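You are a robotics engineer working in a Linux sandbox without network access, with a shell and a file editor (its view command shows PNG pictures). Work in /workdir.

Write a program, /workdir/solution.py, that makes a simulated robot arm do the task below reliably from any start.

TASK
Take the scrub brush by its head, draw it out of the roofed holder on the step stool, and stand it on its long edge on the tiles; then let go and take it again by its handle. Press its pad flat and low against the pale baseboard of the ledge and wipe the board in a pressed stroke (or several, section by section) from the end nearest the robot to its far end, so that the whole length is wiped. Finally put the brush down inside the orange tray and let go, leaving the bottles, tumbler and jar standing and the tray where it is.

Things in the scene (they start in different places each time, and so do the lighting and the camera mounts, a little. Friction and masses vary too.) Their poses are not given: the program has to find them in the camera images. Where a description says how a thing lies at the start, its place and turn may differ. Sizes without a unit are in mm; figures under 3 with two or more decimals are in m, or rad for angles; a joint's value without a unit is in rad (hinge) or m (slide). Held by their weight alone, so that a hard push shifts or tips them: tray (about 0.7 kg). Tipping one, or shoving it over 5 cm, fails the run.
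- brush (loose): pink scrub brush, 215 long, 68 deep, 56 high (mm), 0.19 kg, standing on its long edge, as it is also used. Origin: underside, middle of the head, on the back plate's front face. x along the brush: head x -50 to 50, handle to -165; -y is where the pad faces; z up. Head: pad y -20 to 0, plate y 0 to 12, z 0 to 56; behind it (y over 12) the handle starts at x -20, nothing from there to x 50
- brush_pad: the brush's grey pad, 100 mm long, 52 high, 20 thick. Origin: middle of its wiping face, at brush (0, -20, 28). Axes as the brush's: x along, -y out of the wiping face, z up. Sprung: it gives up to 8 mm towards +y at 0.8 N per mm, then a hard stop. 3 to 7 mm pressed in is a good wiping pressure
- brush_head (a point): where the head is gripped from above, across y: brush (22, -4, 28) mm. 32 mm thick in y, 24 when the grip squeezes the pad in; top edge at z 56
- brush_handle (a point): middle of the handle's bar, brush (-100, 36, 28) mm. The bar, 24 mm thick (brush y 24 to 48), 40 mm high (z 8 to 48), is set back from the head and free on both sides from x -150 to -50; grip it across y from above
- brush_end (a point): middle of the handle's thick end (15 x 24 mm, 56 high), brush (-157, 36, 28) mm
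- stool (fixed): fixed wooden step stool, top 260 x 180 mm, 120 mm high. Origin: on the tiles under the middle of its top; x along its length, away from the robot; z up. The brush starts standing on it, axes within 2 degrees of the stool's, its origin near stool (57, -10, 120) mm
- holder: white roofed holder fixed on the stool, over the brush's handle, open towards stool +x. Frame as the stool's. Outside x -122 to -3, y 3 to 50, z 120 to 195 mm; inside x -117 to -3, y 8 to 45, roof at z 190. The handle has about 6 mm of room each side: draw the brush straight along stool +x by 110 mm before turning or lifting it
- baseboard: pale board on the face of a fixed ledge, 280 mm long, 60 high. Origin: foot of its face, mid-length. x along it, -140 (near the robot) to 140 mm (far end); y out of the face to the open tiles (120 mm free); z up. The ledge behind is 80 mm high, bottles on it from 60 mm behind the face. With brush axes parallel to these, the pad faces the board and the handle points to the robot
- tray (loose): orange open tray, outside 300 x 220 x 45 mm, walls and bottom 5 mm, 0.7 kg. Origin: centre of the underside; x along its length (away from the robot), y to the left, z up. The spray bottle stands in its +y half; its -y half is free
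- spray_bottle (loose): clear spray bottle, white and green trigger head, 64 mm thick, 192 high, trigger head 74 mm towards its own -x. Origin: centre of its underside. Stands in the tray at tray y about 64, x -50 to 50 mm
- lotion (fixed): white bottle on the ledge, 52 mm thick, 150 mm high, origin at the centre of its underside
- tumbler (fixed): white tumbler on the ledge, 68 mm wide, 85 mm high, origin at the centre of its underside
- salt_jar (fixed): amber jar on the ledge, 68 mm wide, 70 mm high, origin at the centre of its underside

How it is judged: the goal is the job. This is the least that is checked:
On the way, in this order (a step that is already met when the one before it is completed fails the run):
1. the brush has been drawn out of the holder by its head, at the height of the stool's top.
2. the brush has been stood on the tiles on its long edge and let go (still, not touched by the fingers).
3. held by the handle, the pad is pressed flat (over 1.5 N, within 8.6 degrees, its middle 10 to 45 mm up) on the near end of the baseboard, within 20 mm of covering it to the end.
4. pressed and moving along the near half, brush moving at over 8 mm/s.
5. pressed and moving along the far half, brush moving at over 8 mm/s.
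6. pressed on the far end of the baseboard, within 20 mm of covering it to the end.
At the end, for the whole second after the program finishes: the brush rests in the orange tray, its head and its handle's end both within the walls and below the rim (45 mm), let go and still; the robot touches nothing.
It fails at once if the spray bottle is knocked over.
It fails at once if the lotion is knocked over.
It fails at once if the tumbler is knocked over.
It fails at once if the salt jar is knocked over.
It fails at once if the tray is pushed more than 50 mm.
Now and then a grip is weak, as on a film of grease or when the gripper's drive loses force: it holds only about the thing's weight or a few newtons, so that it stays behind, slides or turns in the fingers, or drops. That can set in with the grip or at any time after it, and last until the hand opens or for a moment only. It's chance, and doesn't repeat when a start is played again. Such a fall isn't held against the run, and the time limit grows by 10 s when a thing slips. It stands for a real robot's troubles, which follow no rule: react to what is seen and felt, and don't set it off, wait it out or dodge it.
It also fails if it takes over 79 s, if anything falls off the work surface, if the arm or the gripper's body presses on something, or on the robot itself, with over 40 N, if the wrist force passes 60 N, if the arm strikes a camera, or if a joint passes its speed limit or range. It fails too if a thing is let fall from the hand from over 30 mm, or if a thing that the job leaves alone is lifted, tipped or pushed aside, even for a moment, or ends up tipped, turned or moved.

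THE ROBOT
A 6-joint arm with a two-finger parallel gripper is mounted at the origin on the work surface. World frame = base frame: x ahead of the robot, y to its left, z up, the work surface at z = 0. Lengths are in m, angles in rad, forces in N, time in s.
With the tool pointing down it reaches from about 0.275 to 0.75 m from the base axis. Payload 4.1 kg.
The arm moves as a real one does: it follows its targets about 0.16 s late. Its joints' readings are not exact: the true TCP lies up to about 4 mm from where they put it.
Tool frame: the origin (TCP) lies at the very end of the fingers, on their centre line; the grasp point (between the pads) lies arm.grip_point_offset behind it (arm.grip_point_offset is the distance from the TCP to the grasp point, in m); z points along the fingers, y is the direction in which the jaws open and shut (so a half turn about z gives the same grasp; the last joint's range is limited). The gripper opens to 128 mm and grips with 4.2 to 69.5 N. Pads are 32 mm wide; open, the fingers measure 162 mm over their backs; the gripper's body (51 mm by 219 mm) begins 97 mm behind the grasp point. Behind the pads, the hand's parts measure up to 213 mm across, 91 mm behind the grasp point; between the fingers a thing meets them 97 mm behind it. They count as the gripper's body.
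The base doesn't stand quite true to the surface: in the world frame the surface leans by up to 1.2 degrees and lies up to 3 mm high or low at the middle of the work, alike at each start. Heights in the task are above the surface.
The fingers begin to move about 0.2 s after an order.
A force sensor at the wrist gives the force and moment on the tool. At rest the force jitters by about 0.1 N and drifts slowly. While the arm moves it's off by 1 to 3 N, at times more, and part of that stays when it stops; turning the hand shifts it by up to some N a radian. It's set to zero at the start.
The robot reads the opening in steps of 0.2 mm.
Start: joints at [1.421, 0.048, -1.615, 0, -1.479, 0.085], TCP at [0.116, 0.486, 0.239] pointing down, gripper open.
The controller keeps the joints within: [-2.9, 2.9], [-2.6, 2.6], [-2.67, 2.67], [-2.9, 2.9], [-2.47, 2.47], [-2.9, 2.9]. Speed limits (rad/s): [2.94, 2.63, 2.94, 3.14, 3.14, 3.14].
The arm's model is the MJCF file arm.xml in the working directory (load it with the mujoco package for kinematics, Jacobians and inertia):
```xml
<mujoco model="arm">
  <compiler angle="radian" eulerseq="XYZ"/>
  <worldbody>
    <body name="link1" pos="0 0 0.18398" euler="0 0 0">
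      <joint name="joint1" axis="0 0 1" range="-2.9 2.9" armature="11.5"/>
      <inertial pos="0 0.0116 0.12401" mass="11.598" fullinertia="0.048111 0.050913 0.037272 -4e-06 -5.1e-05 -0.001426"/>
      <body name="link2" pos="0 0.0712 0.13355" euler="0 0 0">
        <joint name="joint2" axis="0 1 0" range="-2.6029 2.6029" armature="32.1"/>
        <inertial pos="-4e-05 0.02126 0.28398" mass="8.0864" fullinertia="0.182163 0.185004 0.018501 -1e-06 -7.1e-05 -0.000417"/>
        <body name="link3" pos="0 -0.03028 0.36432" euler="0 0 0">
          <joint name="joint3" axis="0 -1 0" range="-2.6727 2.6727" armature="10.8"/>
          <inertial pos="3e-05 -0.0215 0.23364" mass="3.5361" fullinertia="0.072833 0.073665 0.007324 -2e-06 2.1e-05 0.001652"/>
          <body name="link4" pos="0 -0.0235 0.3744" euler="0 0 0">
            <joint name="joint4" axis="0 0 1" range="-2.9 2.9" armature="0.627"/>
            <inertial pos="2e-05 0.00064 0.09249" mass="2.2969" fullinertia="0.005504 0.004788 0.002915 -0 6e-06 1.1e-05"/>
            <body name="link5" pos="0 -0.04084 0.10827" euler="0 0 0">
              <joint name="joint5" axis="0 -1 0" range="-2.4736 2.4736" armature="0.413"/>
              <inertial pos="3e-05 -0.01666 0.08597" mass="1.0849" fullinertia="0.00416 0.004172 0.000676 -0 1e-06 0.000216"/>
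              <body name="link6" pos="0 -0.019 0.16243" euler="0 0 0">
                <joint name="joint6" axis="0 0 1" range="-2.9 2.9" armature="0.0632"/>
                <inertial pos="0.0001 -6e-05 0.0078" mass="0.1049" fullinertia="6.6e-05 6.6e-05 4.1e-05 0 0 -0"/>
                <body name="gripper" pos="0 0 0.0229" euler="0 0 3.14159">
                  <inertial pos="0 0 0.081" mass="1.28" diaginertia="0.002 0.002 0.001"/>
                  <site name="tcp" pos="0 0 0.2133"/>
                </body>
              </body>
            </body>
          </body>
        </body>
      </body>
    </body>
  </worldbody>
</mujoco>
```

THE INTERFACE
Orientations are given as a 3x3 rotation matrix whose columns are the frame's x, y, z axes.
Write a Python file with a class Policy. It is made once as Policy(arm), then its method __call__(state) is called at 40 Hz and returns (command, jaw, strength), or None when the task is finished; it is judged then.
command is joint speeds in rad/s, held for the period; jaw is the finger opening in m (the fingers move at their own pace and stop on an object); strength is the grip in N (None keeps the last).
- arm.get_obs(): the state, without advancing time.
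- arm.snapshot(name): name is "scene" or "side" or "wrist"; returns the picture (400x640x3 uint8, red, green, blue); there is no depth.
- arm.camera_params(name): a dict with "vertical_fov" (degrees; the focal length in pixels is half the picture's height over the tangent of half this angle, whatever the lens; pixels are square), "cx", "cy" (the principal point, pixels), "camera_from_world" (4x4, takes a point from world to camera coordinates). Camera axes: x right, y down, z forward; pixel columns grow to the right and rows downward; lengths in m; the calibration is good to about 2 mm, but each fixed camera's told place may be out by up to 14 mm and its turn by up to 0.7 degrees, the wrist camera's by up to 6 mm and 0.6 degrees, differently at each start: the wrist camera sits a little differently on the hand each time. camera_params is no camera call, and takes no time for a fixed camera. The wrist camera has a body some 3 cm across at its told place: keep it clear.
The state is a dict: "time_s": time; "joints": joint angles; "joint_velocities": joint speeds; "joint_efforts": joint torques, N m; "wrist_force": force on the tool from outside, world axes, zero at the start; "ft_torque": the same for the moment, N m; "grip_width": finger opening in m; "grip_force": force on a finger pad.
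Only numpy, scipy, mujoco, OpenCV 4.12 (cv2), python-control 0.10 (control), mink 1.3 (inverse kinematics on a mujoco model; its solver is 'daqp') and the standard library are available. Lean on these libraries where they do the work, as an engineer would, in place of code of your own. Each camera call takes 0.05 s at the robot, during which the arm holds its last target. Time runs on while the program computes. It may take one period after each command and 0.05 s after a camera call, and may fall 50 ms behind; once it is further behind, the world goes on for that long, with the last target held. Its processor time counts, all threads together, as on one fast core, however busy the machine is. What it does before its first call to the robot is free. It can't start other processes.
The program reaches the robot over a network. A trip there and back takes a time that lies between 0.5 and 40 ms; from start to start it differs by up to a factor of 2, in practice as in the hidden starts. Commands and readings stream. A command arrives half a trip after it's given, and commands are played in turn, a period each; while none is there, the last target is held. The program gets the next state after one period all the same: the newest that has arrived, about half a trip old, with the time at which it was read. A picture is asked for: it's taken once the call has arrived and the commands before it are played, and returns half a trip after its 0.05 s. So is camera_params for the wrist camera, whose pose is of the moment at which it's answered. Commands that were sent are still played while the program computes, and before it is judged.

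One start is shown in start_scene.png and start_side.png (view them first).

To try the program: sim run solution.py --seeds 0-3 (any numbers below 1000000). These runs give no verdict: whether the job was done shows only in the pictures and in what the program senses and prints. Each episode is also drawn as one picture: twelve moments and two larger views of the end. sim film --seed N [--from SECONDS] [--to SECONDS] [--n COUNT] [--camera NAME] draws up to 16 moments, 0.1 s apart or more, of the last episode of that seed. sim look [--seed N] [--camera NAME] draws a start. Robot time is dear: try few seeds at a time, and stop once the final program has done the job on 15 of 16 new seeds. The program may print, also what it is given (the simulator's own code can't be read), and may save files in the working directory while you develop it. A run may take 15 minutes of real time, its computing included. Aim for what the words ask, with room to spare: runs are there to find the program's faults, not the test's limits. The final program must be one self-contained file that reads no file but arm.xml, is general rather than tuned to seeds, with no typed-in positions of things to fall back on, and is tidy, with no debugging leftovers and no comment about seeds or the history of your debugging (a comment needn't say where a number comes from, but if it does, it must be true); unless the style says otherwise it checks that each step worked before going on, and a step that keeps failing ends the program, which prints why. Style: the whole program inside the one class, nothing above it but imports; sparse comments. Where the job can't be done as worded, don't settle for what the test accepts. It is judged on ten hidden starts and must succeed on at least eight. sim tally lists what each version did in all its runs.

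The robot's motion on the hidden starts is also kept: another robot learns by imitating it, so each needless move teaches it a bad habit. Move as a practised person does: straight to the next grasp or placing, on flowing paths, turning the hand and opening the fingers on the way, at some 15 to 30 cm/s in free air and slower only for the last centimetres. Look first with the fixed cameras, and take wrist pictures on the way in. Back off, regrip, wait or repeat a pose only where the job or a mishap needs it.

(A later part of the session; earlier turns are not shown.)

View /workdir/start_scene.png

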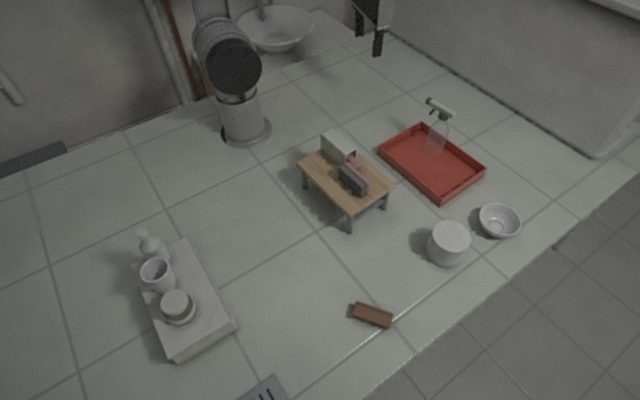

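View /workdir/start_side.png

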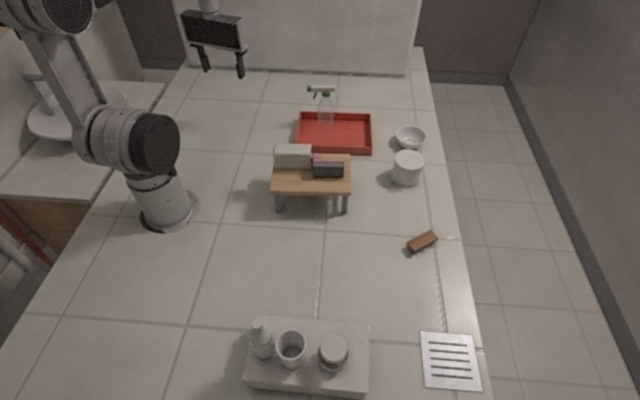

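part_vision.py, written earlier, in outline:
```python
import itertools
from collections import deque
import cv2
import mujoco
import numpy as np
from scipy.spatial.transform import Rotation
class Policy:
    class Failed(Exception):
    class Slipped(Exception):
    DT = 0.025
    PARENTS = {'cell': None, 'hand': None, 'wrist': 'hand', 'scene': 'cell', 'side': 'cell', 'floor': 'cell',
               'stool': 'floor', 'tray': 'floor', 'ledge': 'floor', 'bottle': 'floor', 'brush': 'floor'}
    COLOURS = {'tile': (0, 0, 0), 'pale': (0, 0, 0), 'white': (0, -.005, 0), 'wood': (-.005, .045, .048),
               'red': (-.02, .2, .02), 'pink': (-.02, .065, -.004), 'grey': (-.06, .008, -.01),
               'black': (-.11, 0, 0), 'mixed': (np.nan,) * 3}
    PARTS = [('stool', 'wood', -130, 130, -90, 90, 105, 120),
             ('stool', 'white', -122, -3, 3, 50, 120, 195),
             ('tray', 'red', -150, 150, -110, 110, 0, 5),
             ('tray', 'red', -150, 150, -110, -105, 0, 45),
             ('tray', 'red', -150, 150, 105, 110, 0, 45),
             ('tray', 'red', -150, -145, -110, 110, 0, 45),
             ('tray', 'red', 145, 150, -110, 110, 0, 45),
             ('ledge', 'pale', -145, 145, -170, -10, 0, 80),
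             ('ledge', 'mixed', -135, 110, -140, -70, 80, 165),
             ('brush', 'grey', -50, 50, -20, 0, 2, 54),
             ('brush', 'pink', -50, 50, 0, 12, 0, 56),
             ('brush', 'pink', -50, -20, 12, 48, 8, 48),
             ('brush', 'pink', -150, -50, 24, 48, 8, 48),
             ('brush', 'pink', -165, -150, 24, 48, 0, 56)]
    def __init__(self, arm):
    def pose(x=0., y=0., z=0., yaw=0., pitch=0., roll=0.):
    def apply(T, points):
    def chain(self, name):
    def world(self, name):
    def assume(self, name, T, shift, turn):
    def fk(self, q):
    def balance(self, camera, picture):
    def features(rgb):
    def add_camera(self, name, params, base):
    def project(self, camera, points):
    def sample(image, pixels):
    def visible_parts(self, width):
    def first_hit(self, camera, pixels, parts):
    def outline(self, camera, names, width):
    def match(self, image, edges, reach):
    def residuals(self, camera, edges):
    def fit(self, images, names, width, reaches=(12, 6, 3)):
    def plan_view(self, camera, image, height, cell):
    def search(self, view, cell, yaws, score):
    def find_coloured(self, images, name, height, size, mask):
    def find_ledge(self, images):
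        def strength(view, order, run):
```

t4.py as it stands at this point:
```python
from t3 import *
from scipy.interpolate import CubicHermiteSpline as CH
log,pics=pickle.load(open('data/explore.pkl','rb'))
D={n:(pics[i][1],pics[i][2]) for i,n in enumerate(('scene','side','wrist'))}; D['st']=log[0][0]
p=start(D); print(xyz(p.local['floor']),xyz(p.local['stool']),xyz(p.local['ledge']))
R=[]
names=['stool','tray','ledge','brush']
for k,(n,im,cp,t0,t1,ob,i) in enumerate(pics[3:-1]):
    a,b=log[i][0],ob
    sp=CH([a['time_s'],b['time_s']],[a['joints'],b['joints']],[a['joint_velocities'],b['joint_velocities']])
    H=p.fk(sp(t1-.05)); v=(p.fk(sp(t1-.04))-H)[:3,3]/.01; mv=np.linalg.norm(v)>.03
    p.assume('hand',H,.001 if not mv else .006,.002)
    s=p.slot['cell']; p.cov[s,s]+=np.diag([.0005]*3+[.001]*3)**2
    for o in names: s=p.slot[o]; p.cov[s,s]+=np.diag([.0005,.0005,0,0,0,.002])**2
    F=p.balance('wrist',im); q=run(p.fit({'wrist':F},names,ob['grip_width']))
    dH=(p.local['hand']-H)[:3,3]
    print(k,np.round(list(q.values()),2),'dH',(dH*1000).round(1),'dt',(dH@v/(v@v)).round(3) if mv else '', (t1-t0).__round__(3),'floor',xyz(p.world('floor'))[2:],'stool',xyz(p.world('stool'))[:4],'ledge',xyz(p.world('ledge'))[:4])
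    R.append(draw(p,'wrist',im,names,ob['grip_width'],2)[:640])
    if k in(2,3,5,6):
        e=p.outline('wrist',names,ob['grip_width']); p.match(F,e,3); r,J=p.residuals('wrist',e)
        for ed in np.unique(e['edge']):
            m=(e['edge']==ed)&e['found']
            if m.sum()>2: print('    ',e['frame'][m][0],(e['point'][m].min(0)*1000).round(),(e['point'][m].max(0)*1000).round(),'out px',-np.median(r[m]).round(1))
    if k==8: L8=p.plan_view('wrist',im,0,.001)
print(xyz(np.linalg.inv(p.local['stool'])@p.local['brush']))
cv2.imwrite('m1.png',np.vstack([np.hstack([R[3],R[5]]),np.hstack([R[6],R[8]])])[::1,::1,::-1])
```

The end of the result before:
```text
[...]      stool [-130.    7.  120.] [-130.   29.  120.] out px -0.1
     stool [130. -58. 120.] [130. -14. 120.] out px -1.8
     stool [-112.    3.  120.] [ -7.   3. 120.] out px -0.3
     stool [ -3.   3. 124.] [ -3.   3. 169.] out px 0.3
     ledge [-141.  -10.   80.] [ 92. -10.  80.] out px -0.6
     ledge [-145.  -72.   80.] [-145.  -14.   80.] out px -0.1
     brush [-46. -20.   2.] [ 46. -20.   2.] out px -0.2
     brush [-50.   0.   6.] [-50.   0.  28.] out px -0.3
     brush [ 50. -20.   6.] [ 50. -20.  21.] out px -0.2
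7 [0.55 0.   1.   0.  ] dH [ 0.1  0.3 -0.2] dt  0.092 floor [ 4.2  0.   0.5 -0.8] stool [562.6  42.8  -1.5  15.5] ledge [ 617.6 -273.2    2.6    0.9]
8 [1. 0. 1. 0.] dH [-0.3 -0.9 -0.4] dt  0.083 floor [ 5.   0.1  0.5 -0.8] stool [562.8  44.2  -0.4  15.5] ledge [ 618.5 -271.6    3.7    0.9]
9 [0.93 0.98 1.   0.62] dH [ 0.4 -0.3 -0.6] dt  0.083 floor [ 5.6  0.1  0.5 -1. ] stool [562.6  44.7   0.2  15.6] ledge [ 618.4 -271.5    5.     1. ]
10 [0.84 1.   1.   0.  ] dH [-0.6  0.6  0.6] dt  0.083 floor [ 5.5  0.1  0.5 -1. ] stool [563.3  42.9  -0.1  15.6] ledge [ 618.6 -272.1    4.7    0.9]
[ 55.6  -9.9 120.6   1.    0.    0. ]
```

```bash
cd /workdir; cat > t5.py <<'E'
exec(open('t4.py').read().replace("    if k==8: L8","    if k in(6,8,10): V.append(plane(p,'wrist',im,p.world('stool'),(-.18,.18),(-.14,.14)))\n    if 0: L8").replace("R=[]\n","""R=[];V=[]
def plane(p,cam,im,T,xr,yr,res=.0006,vert=False):
    X,Y=np.meshgrid(np.arange(*xr,res),np.arange(yr[1],yr[0],-res))
    px=p.project(cam,p.apply(T,np.stack([X,0*X,Y] if vert else [X,Y,0*X],-1))).astype('f')
    o=cv2.remap(im,px,None,cv2.INTER_CUBIC); o=np.uint8(np.clip(o*1.4,0,255))
    for g in np.arange(-.3,.3,.02).round(3):
        c=(255,255,0) if abs(g*10-round(g*10))<1e-6 else (0,255,255)
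        i=int((g-xr[0])/res); j=int((yr[1]-g)/res)
        if 0<=i<o.shape[1]: o[::4,i]=c
        if 0<=j<o.shape[0]: o[j,::4]=c
    return o
""").replace("print(","(lambda *a:0)("))
B=[]
for k in (0,1,3,5,9,14):
    D=load(k); p=start(D)
    B.append(np.vstack([plane(p,n,D[n][0],p.world('tray')@p.pose(0,.064),(-.13,.11),(0,.22),.0008,True) for n in('side','scene')]))
A=np.hstack(V); B=np.hstack(B); w=min(A.shape[1],B.shape[1])
cv2.imwrite('m1.png',np.vstack([A[:,:w],B[:,:w]])[...,::-1])
E
python t5.py
```

View /workdir/m1.png

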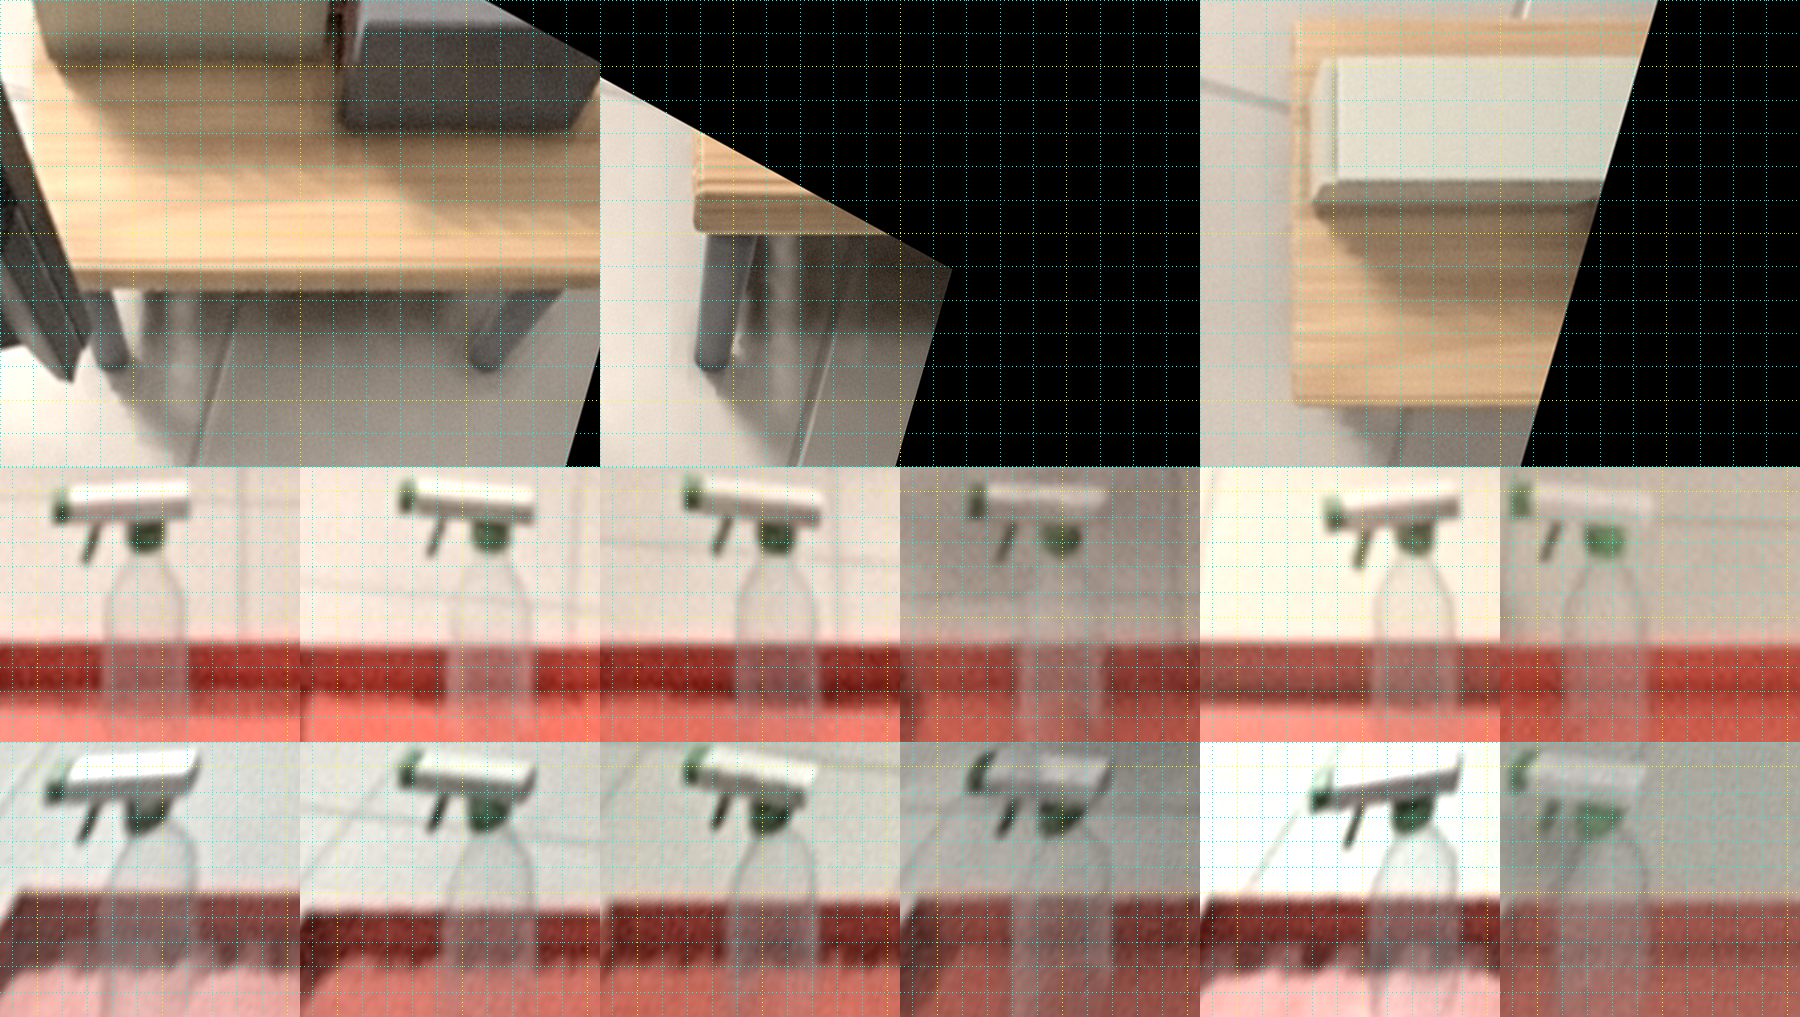

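```bash
cd /workdir; cat > t6.py <<'E'
from part_vision import *
import time
P=Policy.pose
OB=[('stool',-130,130,-90,90,105,120),('stool',-122,-3,3,50,120,195),('stool',-123,-100,-85,85,0,105),('stool',100,123,-85,85,0,105),
('tray',-150,150,-110,-105,0,45),('tray',-150,150,105,110,0,45),('tray',-150,-145,-110,110,0,45),('tray',145,150,-110,110,0,45),
('bottle',-34,34,-34,34,0,122),('bottle',-28,28,-28,28,120,150),('bottle',-78,37,-20,20,145,197)]
BR=[(-50,50,-20,12,0,56),(-50,-20,12,48,8,48),(-165,-50,24,48,0,56)]
def hand(w): return [(-16,16,w/2,w/2+17,-103,0),(-16,16,-w/2-17,-w/2,-103,0),(-26,26,-110,110,-200,-102),(25,92,8,42,-212,-176),(-50,50,-50,50,-400,-200)]
def boxes(T,B):
    B=np.reshape(B,(-1,3,2))/1000; return np.einsum('nij,bj->nbi',T[:,:3,:3],B.mean(2))+T[:,None,:3,3],np.ptp(B,axis=2)/2
def sep(T,B,F):
    out=np.full(len(T),1.)
    for n,W in F.items():
        O=np.reshape([o[1:] for o in OB if o[0]==n],(-1,3,2))/1000; L=np.linalg.inv(W)@T; R=L[:,:3,:3]; c,h=boxes(L,B); oh=np.ptp(O,axis=2)/2
        d=c[:,:,None]-O.mean(2); A=abs(R)
        s1=abs(d)-oh-(h@A.transpose(0,2,1))[:,:,None]
        s2=abs(d@R[:,None])-h[:,None]-(oh@A)[:,None]
        out=np.minimum(out,np.maximum(s1.max(-1),s2.max(-1)).min((1,2)))
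    return out
G=P(-.095,.036,.027,0,0,np.pi)
xy=np.array([(x,y) for x in np.arange(-.1,.1,.01) for y in np.arange(-.08,0.01,.005)])
for stool in (None,(0,-.215,0),(.05,-.225,-.1),(.1,-.24,.2),(-.08,-.23,0)):
  print('stool',stool)
  for bx in (-.05,-.025,0,.025,.05):
    F={'tray':np.eye(4),'bottle':P(bx,.064)}
    if stool: F['stool']=P(stool[0],stool[1],0,stool[2])
    res=[]
    for roll,yaws in ((0,range(-30,70,5)),(0,range(120,240,10)),(10,range(-30,70,5)),(20,range(-30,70,5))):
        best=(-1,)
        for yaw in yaws:
            R=P(0,0,0,np.radians(yaw),0,np.radians(roll))@P(.095,-.036,0); R[2,3]=0
            R[2,3]=.005-min((R@[0,y,0,1])[2] for y in(-.02,.048))
            T=np.repeat(R[None],len(xy),0); T[:,:2,3]+=xy
            c=np.minimum(sep(T,BR,F),sep(T@G,hand(40),F)); i=c.argmax(); best=max(best,(round(c[i]*1000),-abs(yaw),yaw,*(xy[i]*1000).round()))
        res.append(f'r{roll}: c={best[0]:3d} yaw={best[2]:3d} ({best[3]:.0f},{best[4]:.0f})')
    print('  ',bx,' | '.join(res))
E
time python t6.py
```

```text
stool None
   -0.05 r0: c=  4 yaw= 50 (-80,-40) | r0: c= 19 yaw=180 (40,-45) | r10: c=  5 yaw= 65 (10,-25) | r20: c= 11 yaw= 10 (-60,-30)
   -0.025 r0: c=  7 yaw= 45 (-70,-40) | r0: c= 15 yaw=180 (60,-50) | r10: c=  5 yaw= 45 (-80,-35) | r20: c= 11 yaw= 10 (-60,-30)
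   0 r0: c= 11 yaw= 35 (-70,-40) | r0: c= 11 yaw=170 (60,-55) | r10: c= 11 yaw= 35 (-70,-35) | r20: c= 11 yaw= 10 (-60,-30)
   0.025 r0: c= 18 yaw= 30 (-60,-40) | r0: c=  5 yaw=160 (60,-60) | r10: c= 13 yaw= 30 (-60,-30) | r20: c= 11 yaw= 10 (-60,-30)
   0.05 r0: c= 25 yaw= 25 (-50,-40) | r0: c=  0 yaw=150 (60,-60) | r10: c= 18 yaw= 20 (-50,-25) | r20: c= 14 yaw= 10 (-60,-25)
stool (0, -0.215, 0)
   -0.05 r0: c=  4 yaw= 50 (-80,-40) | r0: c= 14 yaw=180 (40,-50) | r10: c=  5 yaw= 65 (10,-25) | r20: c=  4 yaw= 60 (-0,-15)
   -0.025 r0: c=  7 yaw= 45 (-70,-40) | r0: c= 14 yaw=180 (60,-50) | r10: c=  3 yaw= 40 (-80,-30) | r20: c=  4 yaw= 65 (10,-25)
Traceback (most recent call last):
  File "/workdir/t6.py", line 35, in <module>
    res.append(f'r{roll}: c={best[0]:3d} yaw={best[2]:3d} ({best[3]:.0f},{best[4]:.0f})')
                                              ~~~~^^^
IndexError: tuple index out of range

real	0m2.618s
user	0m3.095s
sys	0m0.120s
```

```bash
cd /workdir; python - <<'E'
s=open('t6.py').read()
exec(s[:s.index('G=P(')])
OB[-3:]=[('bottle',-32,32,-32,32,0,122),('bottle',-26,26,-26,26,120,150),('bottle',-75,34,-16,16,145,197)]
xy=np.array([(x,y) for x in np.arange(-.12,.1,.005) for y in np.arange(-.08,0.01,.004)])
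for stool in (None,(.03,-.225,-.1)):
  print('stool',stool)
  for bx,by in ((-.05,.12),(-.05,-.12),(-.025,.12),(0,.12),(.025,.12),(.05,.12)):
    F={'tray':np.eye(4),'bottle':P(bx,.064,0,by)}
    if stool: F['stool']=P(stool[0],stool[1],0,stool[2])
    res=[]
    for gx,yaws in ((-.1,range(0,70,5)),(-.115,range(0,70,5)),(-.128,range(0,70,5)),(-.1,range(150,200,10))):
        best=(-100,); G=P(gx,.036,.027,0,0,np.pi)
        for yaw in yaws:
            R=P(0,0,.005,np.radians(yaw))@P(-gx,-.036,0)
            T=np.repeat(R[None],len(xy),0); T[:,:2,3]+=xy
            c=np.minimum(sep(T,BR,F),sep(T@G,hand(36),F)); i=c.argmax(); best=max(best,(round(c[i]*1000),-abs(yaw),yaw,*(xy[i]*1000).round()))
        res.append(f'g{gx}: c={best[0]:3d} yaw={best[2]:3d} ({best[3]:.0f},{best[4]:.0f})')
    print('  ',bx,' | '.join(res))
E
```

```text
stool None
   -0.05 g-0.1: c=  6 yaw= 45 (-85,-44) | g-0.115: c= 10 yaw= 65 (-25,-44) | g-0.128: c= 15 yaw= 60 (-25,-52) | g-0.1: c= 24 yaw=190 (55,-40)
   -0.05 g-0.1: c= 10 yaw= 60 (-30,-32) | g-0.115: c= 13 yaw= 55 (-40,-44) | g-0.128: c= 17 yaw= 50 (-50,-52) | g-0.1: c= 24 yaw=190 (55,-40)
   -0.025 g-0.1: c= 10 yaw= 40 (-75,-44) | g-0.115: c= 12 yaw= 35 (-85,-52) | g-0.128: c= 14 yaw= 35 (-85,-52) | g-0.1: c= 20 yaw=180 (60,-48)
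   0 g-0.1: c= 15 yaw= 35 (-70,-40) | g-0.115: c= 19 yaw= 30 (-75,-48) | g-0.128: c= 20 yaw= 25 (-85,-44) | g-0.1: c= 12 yaw=170 (55,-56)
   0.025 g-0.1: c= 20 yaw= 25 (-60,-44) | g-0.115: c= 23 yaw= 20 (-70,-44) | g-0.128: c= 26 yaw= 15 (-80,-40) | g-0.1: c=  7 yaw=160 (55,-60)
   0.05 g-0.1: c= 27 yaw= 20 (-50,-40) | g-0.115: c= 29 yaw= 15 (-60,-36) | g-0.128: c= 31 yaw=  5 (-75,-24) | g-0.1: c=  3 yaw=160 (75,-64)
stool (0.03, -0.225, -0.1)
   -0.05 g-0.1: c=  6 yaw= 45 (-85,-44) | g-0.115: c= 10 yaw= 65 (-25,-44) | g-0.128: c= 14 yaw= 60 (-35,-52) | g-0.1: c= 14 yaw=180 (30,-48)
   -0.05 g-0.1: c= 10 yaw= 60 (-30,-32) | g-0.115: c= 13 yaw= 55 (-40,-44) | g-0.128: c= 14 yaw= 50 (-55,-52) | g-0.1: c= 14 yaw=180 (25,-44)
   -0.025 g-0.1: c= 10 yaw= 40 (-75,-44) | g-0.115: c= 12 yaw= 35 (-85,-48) | g-0.128: c= 14 yaw= 60 (-10,-52) | g-0.1: c= 14 yaw=180 (55,-48)
   0 g-0.1: c= 14 yaw= 35 (-70,-40) | g-0.115: c= 14 yaw= 25 (-80,-40) | g-0.128: c= 14 yaw= 20 (-90,-36) | g-0.1: c= 12 yaw=170 (60,-56)
   0.025 g-0.1: c= 14 yaw= 20 (-65,-40) | g-0.115: c= 14 yaw= 10 (-75,-36) | g-0.128: c= 14 yaw=  5 (-90,-36) | g-0.1: c=  6 yaw=160 (55,-60)
   0.05 g-0.1: c= 14 yaw=  5 (-65,-36) | g-0.115: c= 14 yaw=  0 (-80,-32) | g-0.128: c= 14 yaw=  0 (-90,-32) | g-0.1: c=  3 yaw=160 (75,-64)
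```

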